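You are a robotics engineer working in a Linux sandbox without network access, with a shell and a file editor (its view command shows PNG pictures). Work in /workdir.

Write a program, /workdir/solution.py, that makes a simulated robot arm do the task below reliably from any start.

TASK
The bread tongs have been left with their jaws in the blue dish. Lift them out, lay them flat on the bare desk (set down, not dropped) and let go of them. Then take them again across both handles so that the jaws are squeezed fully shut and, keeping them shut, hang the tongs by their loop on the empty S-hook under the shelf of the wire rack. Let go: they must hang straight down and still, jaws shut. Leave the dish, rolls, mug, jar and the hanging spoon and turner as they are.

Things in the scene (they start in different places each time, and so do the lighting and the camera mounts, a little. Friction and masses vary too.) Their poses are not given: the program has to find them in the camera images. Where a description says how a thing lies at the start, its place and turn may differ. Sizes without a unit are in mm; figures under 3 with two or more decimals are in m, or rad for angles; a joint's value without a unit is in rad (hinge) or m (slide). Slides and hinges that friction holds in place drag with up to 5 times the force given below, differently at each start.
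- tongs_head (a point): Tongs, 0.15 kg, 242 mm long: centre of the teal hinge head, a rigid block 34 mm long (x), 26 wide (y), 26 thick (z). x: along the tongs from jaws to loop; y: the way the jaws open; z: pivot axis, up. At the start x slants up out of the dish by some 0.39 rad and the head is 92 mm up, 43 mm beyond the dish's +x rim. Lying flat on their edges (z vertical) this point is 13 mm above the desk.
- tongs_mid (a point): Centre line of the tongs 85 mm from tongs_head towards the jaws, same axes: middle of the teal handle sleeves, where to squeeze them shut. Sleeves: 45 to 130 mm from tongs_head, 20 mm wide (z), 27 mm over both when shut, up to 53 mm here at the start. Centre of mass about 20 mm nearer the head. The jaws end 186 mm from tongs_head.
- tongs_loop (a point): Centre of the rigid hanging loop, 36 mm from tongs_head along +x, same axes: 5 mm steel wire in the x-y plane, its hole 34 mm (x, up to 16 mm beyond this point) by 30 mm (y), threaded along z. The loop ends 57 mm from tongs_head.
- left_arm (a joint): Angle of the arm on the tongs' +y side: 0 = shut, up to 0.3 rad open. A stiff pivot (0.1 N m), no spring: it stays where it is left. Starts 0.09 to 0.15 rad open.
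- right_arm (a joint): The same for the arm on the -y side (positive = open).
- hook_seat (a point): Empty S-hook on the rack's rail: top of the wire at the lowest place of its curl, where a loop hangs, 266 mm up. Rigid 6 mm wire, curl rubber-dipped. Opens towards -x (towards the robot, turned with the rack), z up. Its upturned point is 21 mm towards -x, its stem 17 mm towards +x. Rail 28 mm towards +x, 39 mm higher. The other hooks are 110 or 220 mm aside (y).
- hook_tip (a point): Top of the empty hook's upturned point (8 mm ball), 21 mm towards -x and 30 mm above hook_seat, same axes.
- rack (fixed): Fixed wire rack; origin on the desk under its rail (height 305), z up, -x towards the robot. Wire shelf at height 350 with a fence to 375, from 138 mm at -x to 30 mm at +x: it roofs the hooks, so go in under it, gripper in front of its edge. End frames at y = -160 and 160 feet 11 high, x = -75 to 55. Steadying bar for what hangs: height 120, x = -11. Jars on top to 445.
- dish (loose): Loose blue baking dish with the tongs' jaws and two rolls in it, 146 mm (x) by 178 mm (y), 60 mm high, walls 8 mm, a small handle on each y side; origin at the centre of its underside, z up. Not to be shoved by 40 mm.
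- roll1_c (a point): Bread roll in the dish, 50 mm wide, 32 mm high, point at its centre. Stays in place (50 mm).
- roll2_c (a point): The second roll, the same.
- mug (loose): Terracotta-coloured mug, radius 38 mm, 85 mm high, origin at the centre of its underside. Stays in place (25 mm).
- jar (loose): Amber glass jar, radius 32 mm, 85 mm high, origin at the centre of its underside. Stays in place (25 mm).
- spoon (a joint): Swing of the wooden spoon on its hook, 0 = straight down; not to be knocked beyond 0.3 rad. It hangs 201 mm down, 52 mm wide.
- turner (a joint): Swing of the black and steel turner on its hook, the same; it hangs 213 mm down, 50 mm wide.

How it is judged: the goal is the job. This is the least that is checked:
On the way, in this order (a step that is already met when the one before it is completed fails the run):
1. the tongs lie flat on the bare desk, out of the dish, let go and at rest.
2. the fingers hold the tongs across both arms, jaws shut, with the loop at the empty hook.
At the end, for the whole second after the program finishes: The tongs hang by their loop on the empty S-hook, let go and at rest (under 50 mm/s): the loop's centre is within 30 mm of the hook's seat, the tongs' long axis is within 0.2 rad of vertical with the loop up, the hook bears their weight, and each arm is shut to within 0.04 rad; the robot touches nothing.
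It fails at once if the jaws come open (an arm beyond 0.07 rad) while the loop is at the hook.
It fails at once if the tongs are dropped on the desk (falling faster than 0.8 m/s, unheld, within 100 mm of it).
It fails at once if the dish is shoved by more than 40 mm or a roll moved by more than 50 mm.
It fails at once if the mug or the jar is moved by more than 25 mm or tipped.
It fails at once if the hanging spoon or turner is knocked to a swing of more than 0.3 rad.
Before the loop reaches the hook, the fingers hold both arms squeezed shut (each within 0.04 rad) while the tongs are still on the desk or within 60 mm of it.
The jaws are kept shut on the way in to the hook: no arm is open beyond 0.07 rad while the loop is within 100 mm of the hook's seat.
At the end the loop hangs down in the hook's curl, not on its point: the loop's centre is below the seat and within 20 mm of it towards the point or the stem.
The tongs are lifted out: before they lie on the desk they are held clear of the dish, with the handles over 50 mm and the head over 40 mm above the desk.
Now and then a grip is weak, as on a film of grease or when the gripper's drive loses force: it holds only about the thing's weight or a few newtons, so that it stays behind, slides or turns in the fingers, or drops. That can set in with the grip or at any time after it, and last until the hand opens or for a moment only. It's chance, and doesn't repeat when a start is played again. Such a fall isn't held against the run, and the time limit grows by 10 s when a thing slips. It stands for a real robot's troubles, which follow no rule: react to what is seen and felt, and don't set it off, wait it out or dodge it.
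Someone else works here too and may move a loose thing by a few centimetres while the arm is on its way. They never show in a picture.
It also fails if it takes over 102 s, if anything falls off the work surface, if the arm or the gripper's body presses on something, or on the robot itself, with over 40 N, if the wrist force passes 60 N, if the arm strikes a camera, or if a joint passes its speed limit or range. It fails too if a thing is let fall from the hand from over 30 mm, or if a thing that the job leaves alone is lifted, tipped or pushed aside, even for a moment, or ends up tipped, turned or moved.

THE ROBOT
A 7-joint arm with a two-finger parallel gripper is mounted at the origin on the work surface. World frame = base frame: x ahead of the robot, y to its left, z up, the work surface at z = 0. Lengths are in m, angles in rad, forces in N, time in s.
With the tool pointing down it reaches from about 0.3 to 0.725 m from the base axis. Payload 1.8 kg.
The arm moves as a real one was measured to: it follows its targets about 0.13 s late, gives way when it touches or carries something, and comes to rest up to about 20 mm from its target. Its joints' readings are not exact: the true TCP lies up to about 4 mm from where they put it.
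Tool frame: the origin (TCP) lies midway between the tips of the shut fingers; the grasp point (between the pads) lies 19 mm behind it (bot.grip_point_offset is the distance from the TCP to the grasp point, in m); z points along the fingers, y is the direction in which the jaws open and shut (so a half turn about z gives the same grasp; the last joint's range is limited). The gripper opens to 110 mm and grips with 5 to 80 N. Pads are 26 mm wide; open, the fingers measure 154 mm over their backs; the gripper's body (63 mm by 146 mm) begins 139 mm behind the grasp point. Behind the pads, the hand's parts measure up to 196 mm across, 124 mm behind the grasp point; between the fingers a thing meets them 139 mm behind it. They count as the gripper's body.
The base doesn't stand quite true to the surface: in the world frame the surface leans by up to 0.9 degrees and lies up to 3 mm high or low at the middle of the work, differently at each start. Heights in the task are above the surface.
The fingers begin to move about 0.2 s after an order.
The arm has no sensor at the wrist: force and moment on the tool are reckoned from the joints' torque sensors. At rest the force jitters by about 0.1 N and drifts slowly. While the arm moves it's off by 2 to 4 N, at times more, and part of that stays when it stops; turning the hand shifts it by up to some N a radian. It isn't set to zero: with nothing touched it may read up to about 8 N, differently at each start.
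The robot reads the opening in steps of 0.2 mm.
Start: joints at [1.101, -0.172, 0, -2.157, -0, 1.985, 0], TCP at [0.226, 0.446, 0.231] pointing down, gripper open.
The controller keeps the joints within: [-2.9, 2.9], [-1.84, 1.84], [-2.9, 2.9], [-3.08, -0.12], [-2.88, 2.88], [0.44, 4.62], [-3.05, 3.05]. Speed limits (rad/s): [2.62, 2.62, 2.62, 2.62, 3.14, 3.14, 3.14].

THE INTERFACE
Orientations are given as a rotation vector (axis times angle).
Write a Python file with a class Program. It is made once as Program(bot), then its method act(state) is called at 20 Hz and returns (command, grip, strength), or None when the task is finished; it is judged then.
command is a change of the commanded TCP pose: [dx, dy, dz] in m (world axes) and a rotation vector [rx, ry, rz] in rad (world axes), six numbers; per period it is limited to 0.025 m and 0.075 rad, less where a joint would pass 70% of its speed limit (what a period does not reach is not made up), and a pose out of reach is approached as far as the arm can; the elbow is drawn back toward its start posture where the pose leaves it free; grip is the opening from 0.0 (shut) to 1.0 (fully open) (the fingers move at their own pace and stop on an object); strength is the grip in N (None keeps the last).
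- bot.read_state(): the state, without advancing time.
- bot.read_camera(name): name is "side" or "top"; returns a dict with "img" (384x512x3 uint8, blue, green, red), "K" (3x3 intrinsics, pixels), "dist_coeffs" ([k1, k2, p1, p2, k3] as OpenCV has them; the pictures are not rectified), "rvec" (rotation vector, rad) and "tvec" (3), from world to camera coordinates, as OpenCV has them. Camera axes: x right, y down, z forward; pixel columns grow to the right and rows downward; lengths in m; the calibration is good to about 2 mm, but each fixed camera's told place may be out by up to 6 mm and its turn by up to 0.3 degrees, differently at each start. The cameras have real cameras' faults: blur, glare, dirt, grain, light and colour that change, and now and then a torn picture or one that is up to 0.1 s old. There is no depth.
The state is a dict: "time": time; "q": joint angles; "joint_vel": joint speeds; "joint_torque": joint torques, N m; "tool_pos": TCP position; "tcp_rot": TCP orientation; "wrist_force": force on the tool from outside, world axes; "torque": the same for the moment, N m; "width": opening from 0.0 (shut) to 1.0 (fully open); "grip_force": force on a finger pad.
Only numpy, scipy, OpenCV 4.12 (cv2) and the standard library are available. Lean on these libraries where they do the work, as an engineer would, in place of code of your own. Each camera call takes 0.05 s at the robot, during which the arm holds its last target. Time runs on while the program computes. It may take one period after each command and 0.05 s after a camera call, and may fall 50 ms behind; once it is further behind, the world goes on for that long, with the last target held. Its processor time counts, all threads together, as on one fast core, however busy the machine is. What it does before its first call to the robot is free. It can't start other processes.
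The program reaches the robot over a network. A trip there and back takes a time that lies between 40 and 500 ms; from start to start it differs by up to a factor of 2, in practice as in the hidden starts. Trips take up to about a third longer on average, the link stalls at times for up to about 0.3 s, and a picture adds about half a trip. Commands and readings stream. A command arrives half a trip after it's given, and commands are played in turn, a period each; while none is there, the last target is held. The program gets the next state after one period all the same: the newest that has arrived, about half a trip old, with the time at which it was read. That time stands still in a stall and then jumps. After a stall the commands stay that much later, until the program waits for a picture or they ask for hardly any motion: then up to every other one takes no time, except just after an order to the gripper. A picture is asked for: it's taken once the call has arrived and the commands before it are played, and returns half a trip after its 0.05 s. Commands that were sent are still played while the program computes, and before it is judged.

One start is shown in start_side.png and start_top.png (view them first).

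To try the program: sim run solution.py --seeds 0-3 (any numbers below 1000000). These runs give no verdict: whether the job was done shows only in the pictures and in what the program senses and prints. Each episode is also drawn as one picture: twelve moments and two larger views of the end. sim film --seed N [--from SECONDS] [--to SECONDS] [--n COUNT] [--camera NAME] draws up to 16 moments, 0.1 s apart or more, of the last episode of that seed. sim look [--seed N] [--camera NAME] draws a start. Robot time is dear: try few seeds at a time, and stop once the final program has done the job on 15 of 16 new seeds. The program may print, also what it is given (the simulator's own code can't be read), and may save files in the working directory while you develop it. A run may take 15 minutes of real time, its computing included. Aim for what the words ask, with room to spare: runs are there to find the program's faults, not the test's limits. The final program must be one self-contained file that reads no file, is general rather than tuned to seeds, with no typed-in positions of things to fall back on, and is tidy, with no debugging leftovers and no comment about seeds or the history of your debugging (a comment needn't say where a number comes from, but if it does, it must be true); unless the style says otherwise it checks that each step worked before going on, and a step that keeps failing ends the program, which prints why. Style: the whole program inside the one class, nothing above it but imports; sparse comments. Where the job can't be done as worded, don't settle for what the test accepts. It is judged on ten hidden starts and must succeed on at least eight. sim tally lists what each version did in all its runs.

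View /workdir/start_side.png

View /workdir/start_top.png

```bash
cd /workdir; ls -la; sim --help; sim run --help; sim look --help; sim film --help; nproc; python3 -c "import cv2,scipy,numpy;print(cv2.__version__,scipy.__version__,numpy.__version__)"; python3 -c "import matplotlib"
```

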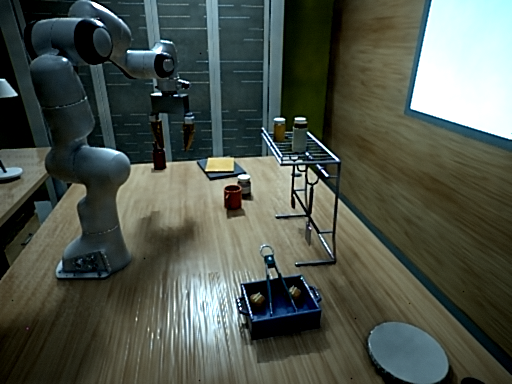

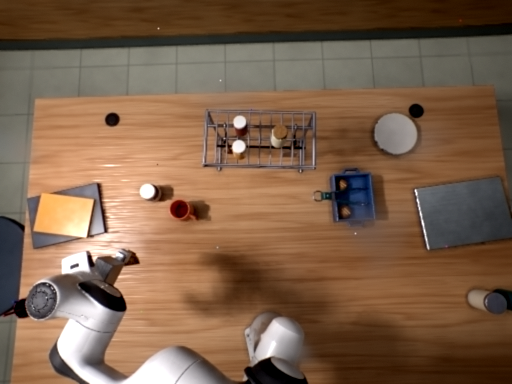

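```text
total 520
drwxr-xr-x  3 agent agent   4096 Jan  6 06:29 .
drwxr-xr-x 23 root  root    4096 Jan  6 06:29 ..
drwxr-xr-x  2 agent agent   4096 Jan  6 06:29 pics
-rw-r--r--  1 agent agent 292688 Jan  1  1970 start_side.png
-rw-r--r--  1 agent agent 222200 Jan  1  1970 start_top.png
usage: sim [-h] {run,look,film,tally} ...

positional arguments:
  {run,look,film,tally}

options:
  -h, --help            show this help message and exit
usage: sim run [-h] [--seeds SEEDS] [--film] program

positional arguments:
  program

options:
  -h, --help     show this help message and exit
  --seeds SEEDS
  --film
usage: sim look [-h] [--seed SEED] [--camera CAMERA]

options:
  -h, --help       show this help message and exit
  --seed SEED
  --camera CAMERA
usage: sim film [-h] [--seed SEED] [--from START] [--to STOP] [--n N]
                [--camera CAMERA]

options:
  -h, --help       show this help message and exit
  --seed SEED
  --from START
  --to STOP
  --n N
  --camera CAMERA
4
4.12.0 1.16.1 2.3.5
Traceback (most recent call last):
  File "<string>", line 1, in <module>
    import matplotlib
ModuleNotFoundError: No module named 'matplotlib'
```

```bash
cd /workdir; sim look --seed 1; sim look --seed 2 --camera side; ls -la pics; sim tally
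mkdir -p data
cat > grab.py <<'E'
import numpy as np, pickle, time, os
class Program:
    def __init__(s, bot):
        s.bot=bot
        out={'side':[], 'top':[]}
        print([a for a in dir(bot) if not a.startswith('_')], bot.grip_point_offset)
        print(bot.read_state())
        for i in range(4):
            for c in ('side','top'):
                out[c].append(bot.read_camera(c)); print(bot.read_state()['time'], end=' ')
        out['state']=bot.read_state()
        for c in ('side','top'): print({k:v for k,v in out[c][0].items() if k!='img'})
        pickle.dump(out,open('data/g_%d.pkl'%(time.time()*1000),'wb'))
    def act(s, st): return None
E
time sim run grab.py --seeds 0-1; ls data pics
```

```text
picture: /workdir/pics/look_1.png
picture: /workdir/pics/look_2.png
total 600
drwxr-xr-x 2 agent agent   4096 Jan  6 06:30 .
drwxr-xr-x 3 agent agent   4096 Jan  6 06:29 ..
-rw-r--r-- 1 agent agent 302426 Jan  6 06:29 look_1.png
-rw-r--r-- 1 agent agent 299291 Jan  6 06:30 look_2.png
no runs yet
seed 0: ran (4.09 s)
  peaks (forces smoothed over 0.04 s; joint_speed as a share of its limit): {'wrist_N': 0.03, 'joint_speed': 0.0}
  printed:
    ['MotionError', 'grip_point_offset', 'read_camera', 'read_state'] 0.0189
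    {'time': 0.0, 'q': array([ 1.10099056e+00, -1.71887142e-01, -1.98556814e-05, -2.15782608e+00,
           -6.33065686e-08,  1.98515409e+00,  1.83879397e-05]), 'joint_vel': array([-0.00350966, -0.0015564 , -0.00326191, -0.00027985,  0.00145454,
            0.00552081,  0.00060429]), 'joint_torque': array([  0.29526858, -28.18641632,   0.13887295,  25.60471717,
             0.92723616,   2.40370783,  -0.13122554]), 'tool_pos': array([0.22619209, 0.44548334, 0.23070265]), 'tcp_rot': array([ 2.67715469e+00,  1.64313252e+00, -1.05330976e-03]), 'wrist_force': array([ 1.40150217,  1.23415248, -1.97410049]), 'torque': array([ 0.14225934, -0.31124347, -0.09431494]), 'grip_force': 0.0, 'width': 1.0005882352941176}
    0.25 0.6 0.95 1.3 1.65 1.9917 2.3417 2.6917 {'K': array([[338.336,   0.   , 255.5  ],
           [  0.   , 338.336, 191.5  ],
           [  0.   ,   0.   ,   1.   ]]), 'dist_coeffs': array([-0.05,  0.06,  0.  ,  0.  ,  0.  ]), 'rvec': array([ 1.99078034, -0.22565325,  0.15338306]), 'tvec': array([-0.49742286,  0.21852316,  1.10354975])}
    {'K': array([[340.704,   0.   , 255.5  ],
           [  0.   , 340.704, 191.5  ],
           [  0.   ,   0.   ,   1.   ]]), 'dist_coeffs': array([-0.05,  0.06,  0.  ,  0.  ,  0.  ]), 'rvec': array([ 2.12506818, -2.14180408,  0.16851332]), 'tvec': array([0.01292751, 0.5326347 , 1.24254402])}
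seed 1: ran (3.06 s)
  peaks (forces smoothed over 0.04 s; joint_speed as a share of its limit): {'wrist_N': 0.04, 'joint_speed': 0.0}
  printed:
    ['MotionError', 'grip_point_offset', 'read_camera', 'read_state'] 0.0189
    {'time': 0.0, 'q': array([ 1.10100203e+00, -1.71878298e-01, -1.36991019e-05, -2.15784199e+00,
            3.21832023e-06,  1.98518119e+00, -4.97510090e-06]), 'joint_vel': array([-0.00313507,  0.00021566,  0.0041947 ,  0.00331558,  0.00223695,
            0.00300718,  0.00142534]), 'joint_torque': array([  0.19299549, -26.85809723,   0.05001005,  26.12968065,
             0.76416536,   3.10701448,  -0.15542396]), 'tool_pos': array([0.22618433, 0.44548922, 0.2306931 ]), 'tcp_rot': array([ 2.67712464e+00,  1.64318701e+00, -1.05177149e-03]), 'wrist_force': array([-0.21944717, -2.21718185, -0.5371257 ]), 'torque': array([-0.08671901,  0.03037072, -0.11318577]), 'grip_force': 0.0, 'width': 1.0005882352941176}
    0.1583 0.3833 0.6 0.8167 1.0417 1.2583 1.4833 1.7 {'K': array([[338.336,   0.   , 255.5  ],
           [  0.   , 338.336, 191.5  ],
           [  0.   ,   0.   ,   1.   ]]), 'dist_coeffs': array([-0.05,  0.06,  0.  ,  0.  ,  0.  ]), 'rvec': array([ 2.01016612, -0.27050776,  0.11684391]), 'tvec': array([-0.4838429 ,  0.24262982,  1.1026164 ])}
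    {'K': array([[340.704,   0.   , 255.5  ],
           [  0.   , 340.704, 191.5  ],
           [  0.   ,   0.   ,   1.   ]]), 'dist_coeffs': array([-0.05,  0.06,  0.  ,  0.  ,  0.  ]), 'rvec': array([ 2.11568381, -2.15884191,  0.16974197]), 'tvec': array([0.03519621, 0.52973056, 1.26505056])}
2 run
data:
g_1799217005661.pkl
g_1799217006335.pkl

pics:
look_1.png
look_2.png

real	0m6.917s
user	0m0.022s
sys	0m0.011s
```

```bash
cd /workdir; sed -i '/print/d' grab.py; sed -i 's/^\(\s*\)for c in (.side.,.top.):$/&\n\1    out[c].append(bot.read_camera(c))/' grab.py; cat grab.py; sim run grab.py --seeds 2-13 | grep -c ran; cd data; i=0; for f in $(ls g_*.pkl | sort); do mv $f s$i.pkl; i=$((i+1)); done; ls; cd ..
cat > mont.py <<'E'
import pickle,cv2,numpy as np
for c in ('top','side'):
    ims=[pickle.load(open(f'data/s{i}.pkl','rb'))[c][0]['img'] for i in range(12)]
    cv2.imwrite(f'pics/m_{c}.png',np.vstack([np.hstack(ims[i:i+4]) for i in (0,4,8)]))
d=pickle.load(open(f'data/s0.pkl','rb'))
for c in ('top','side'):
    R=cv2.Rodrigues(d[c][0]['rvec'])[0]; print(c,-R.T@d[c][0]['tvec'],R[2])
E
python3 mont.py
```

View /workdir/pics/m_top.png

View /workdir/pics/m_side.png

```text
import numpy as np, pickle, time, os
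class Program:
    def __init__(s, bot):
        s.bot=bot
        out={'side':[], 'top':[]}
        for i in range(4):
            for c in ('side','top'):
                out[c].append(bot.read_camera(c))
        out['state']=bot.read_state()
        pickle.dump(out,open('data/g_%d.pkl'%(time.time()*1000),'wb'))
    def act(s, st): return None
12
s0.pkl
s1.pkl
s10.pkl
s11.pkl
s12.pkl
s13.pkl
s2.pkl
s3.pkl
s4.pkl
s5.pkl
s6.pkl
s7.pkl
s8.pkl
s9.pkl
top [0.32201639 0.02464619 1.33338073] [ 1.59316486e-01 -1.17013581e-04 -9.87227554e-01]
side [ 0.28067939 -0.98026916  0.68485587] [ 0.20146576  0.87514038 -0.4399328 ]
```

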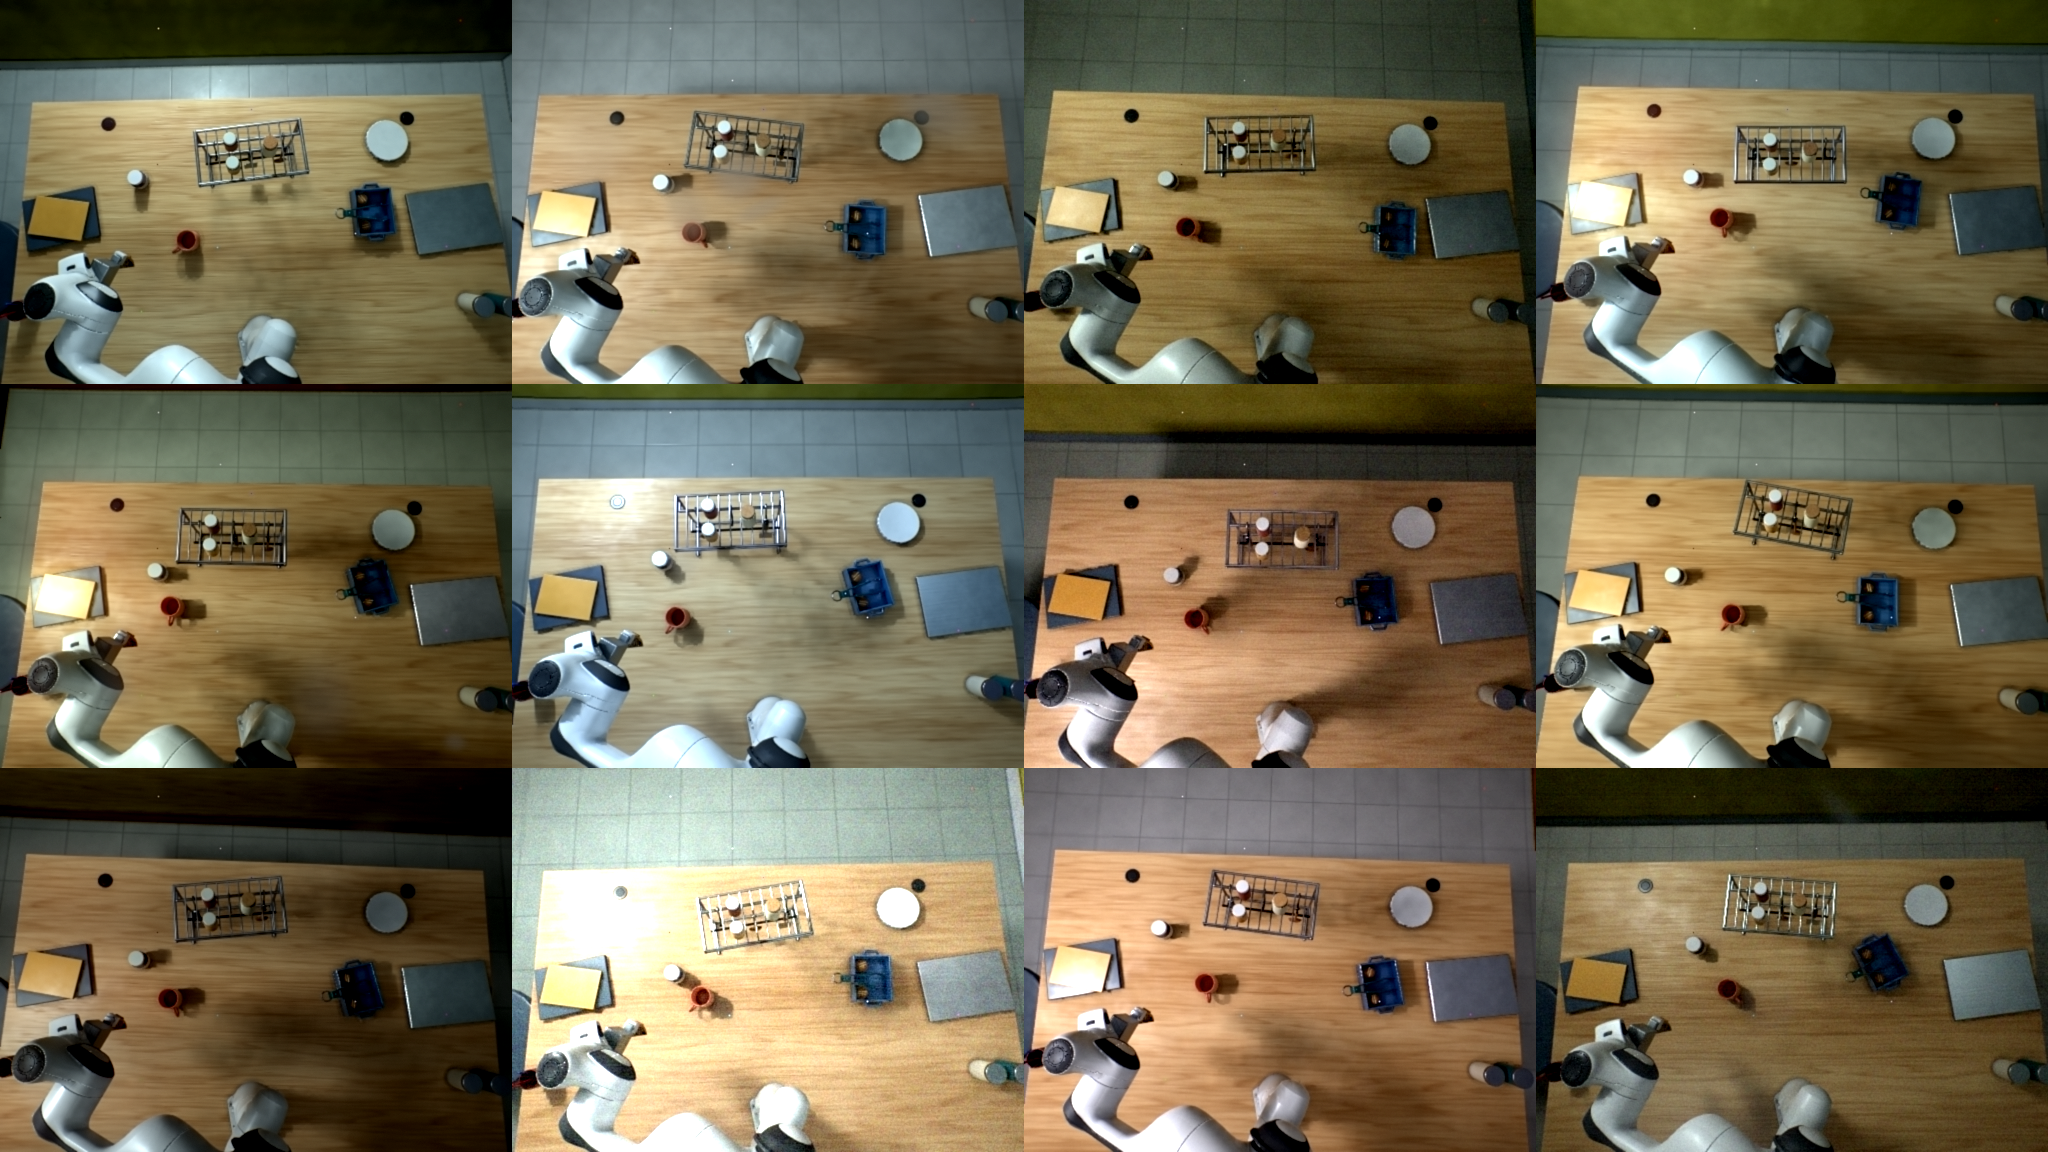

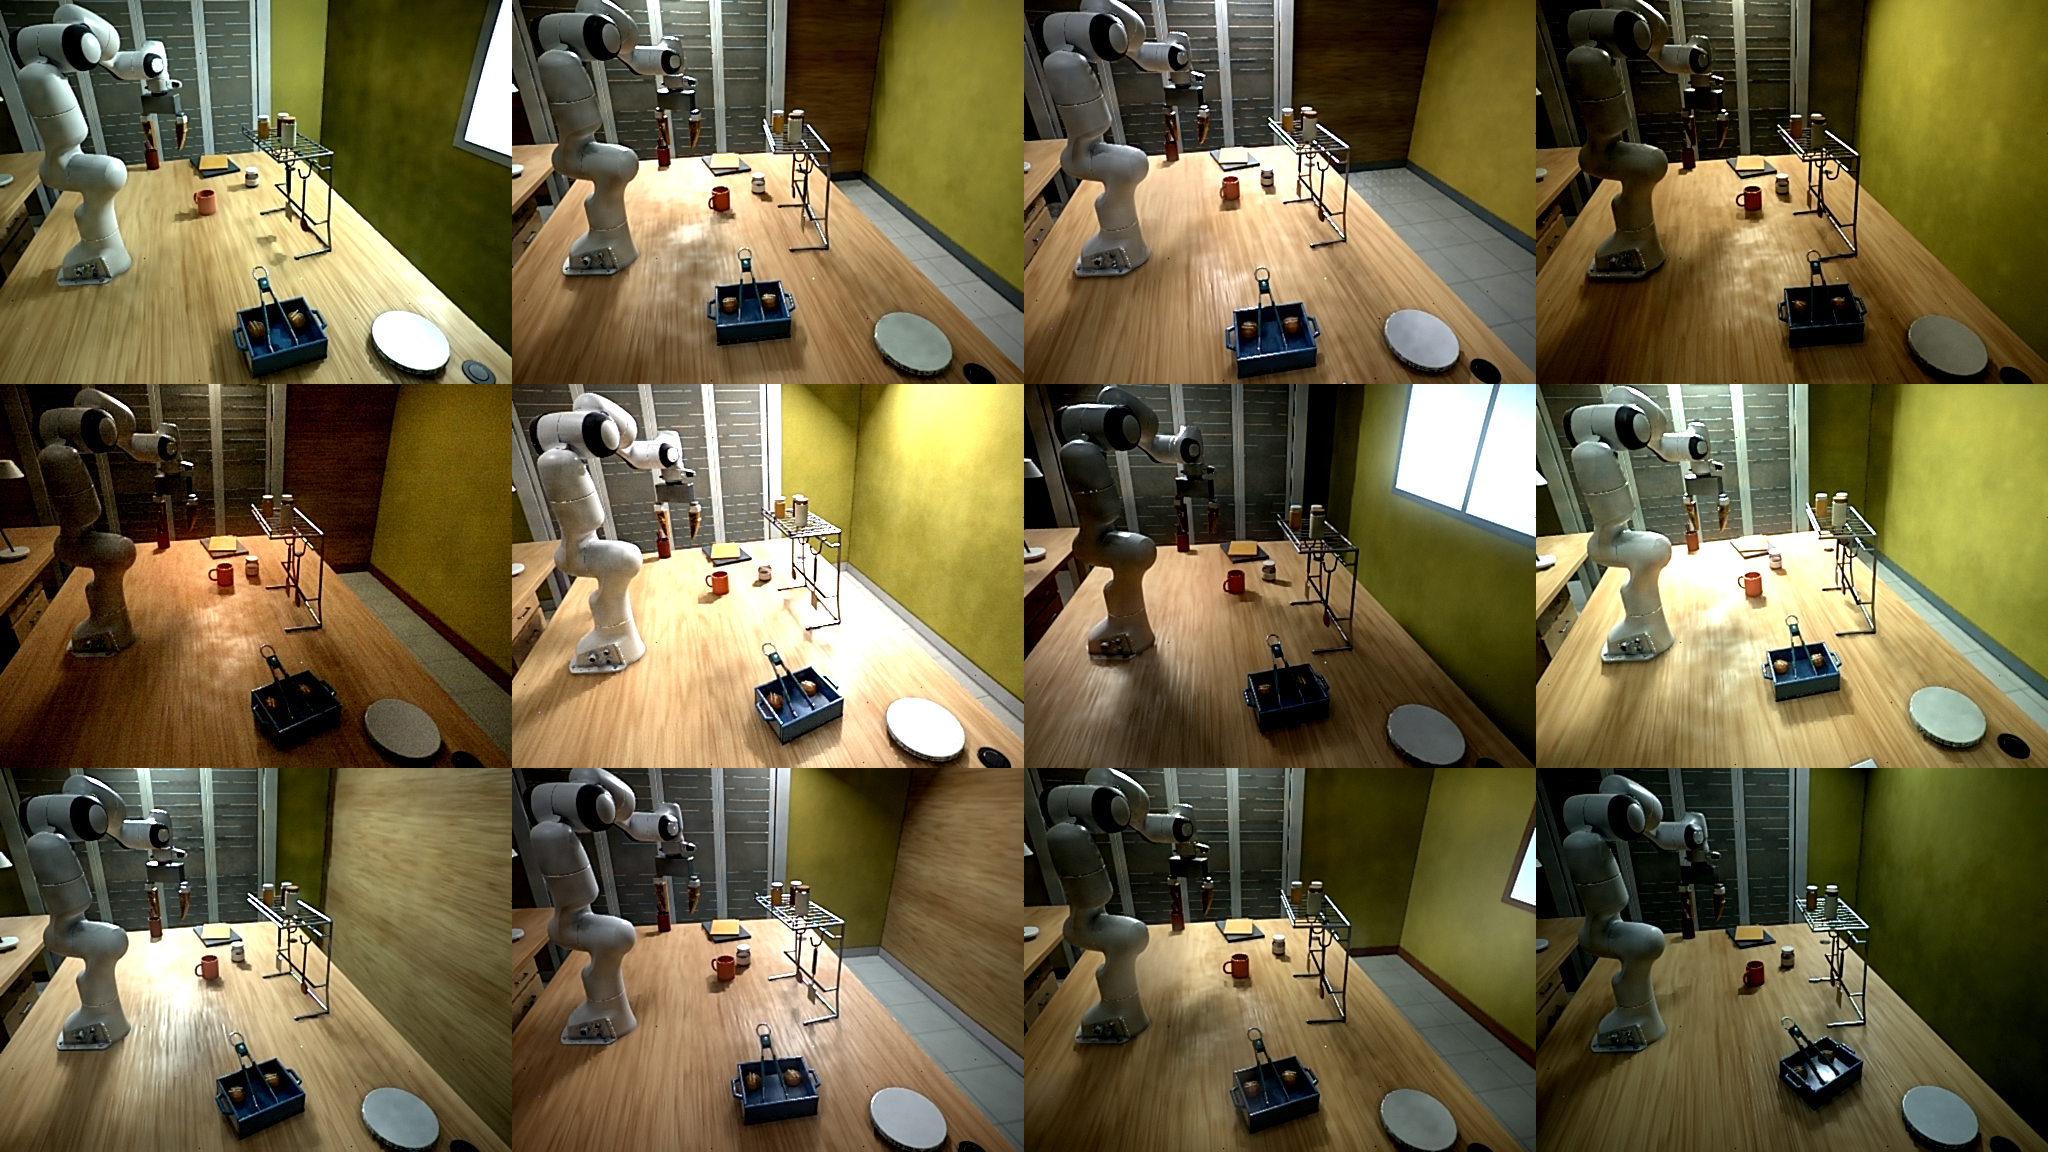

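```bash
cd /workdir; cat > zoom.py <<'E'
import pickle,cv2,numpy as np
def L(i,c): 
    d=pickle.load(open(f'data/s{i}.pkl','rb'))[c]
    return np.mean([x['img'] for x in d],0)
def g(im): return (255*(im/255)**0.7).astype(np.uint8)
def Z(c,box,seeds,s,name,n):
    ims=[cv2.resize(g(L(i,c))[box[1]:box[3],box[0]:box[2]],None,fx=s,fy=s,interpolation=cv2.INTER_CUBIC) for i in seeds]
    cv2.imwrite(f'pics/{name}.png',np.vstack([np.hstack(ims[i:i+n]) for i in range(0,len(ims),n)]))
Z('side',(235,100,355,280),[0,1,2,3,4,5,6,7],4,'z1',4)
Z('top',(160,90,330,200),[0,1,2,3,6,9],5,'z2',2)
Z('side',(200,230,340,380),[0,1,3,4,5,6],4,'z3',3)
Z('top',(305,160,410,270),[0,1,3,4,5,6],6,'z4',3)
E
python3 zoom.py
```

View /workdir/pics/z1.png

View /workdir/pics/z2.png

View /workdir/pics/z3.png

View /workdir/pics/z4.png

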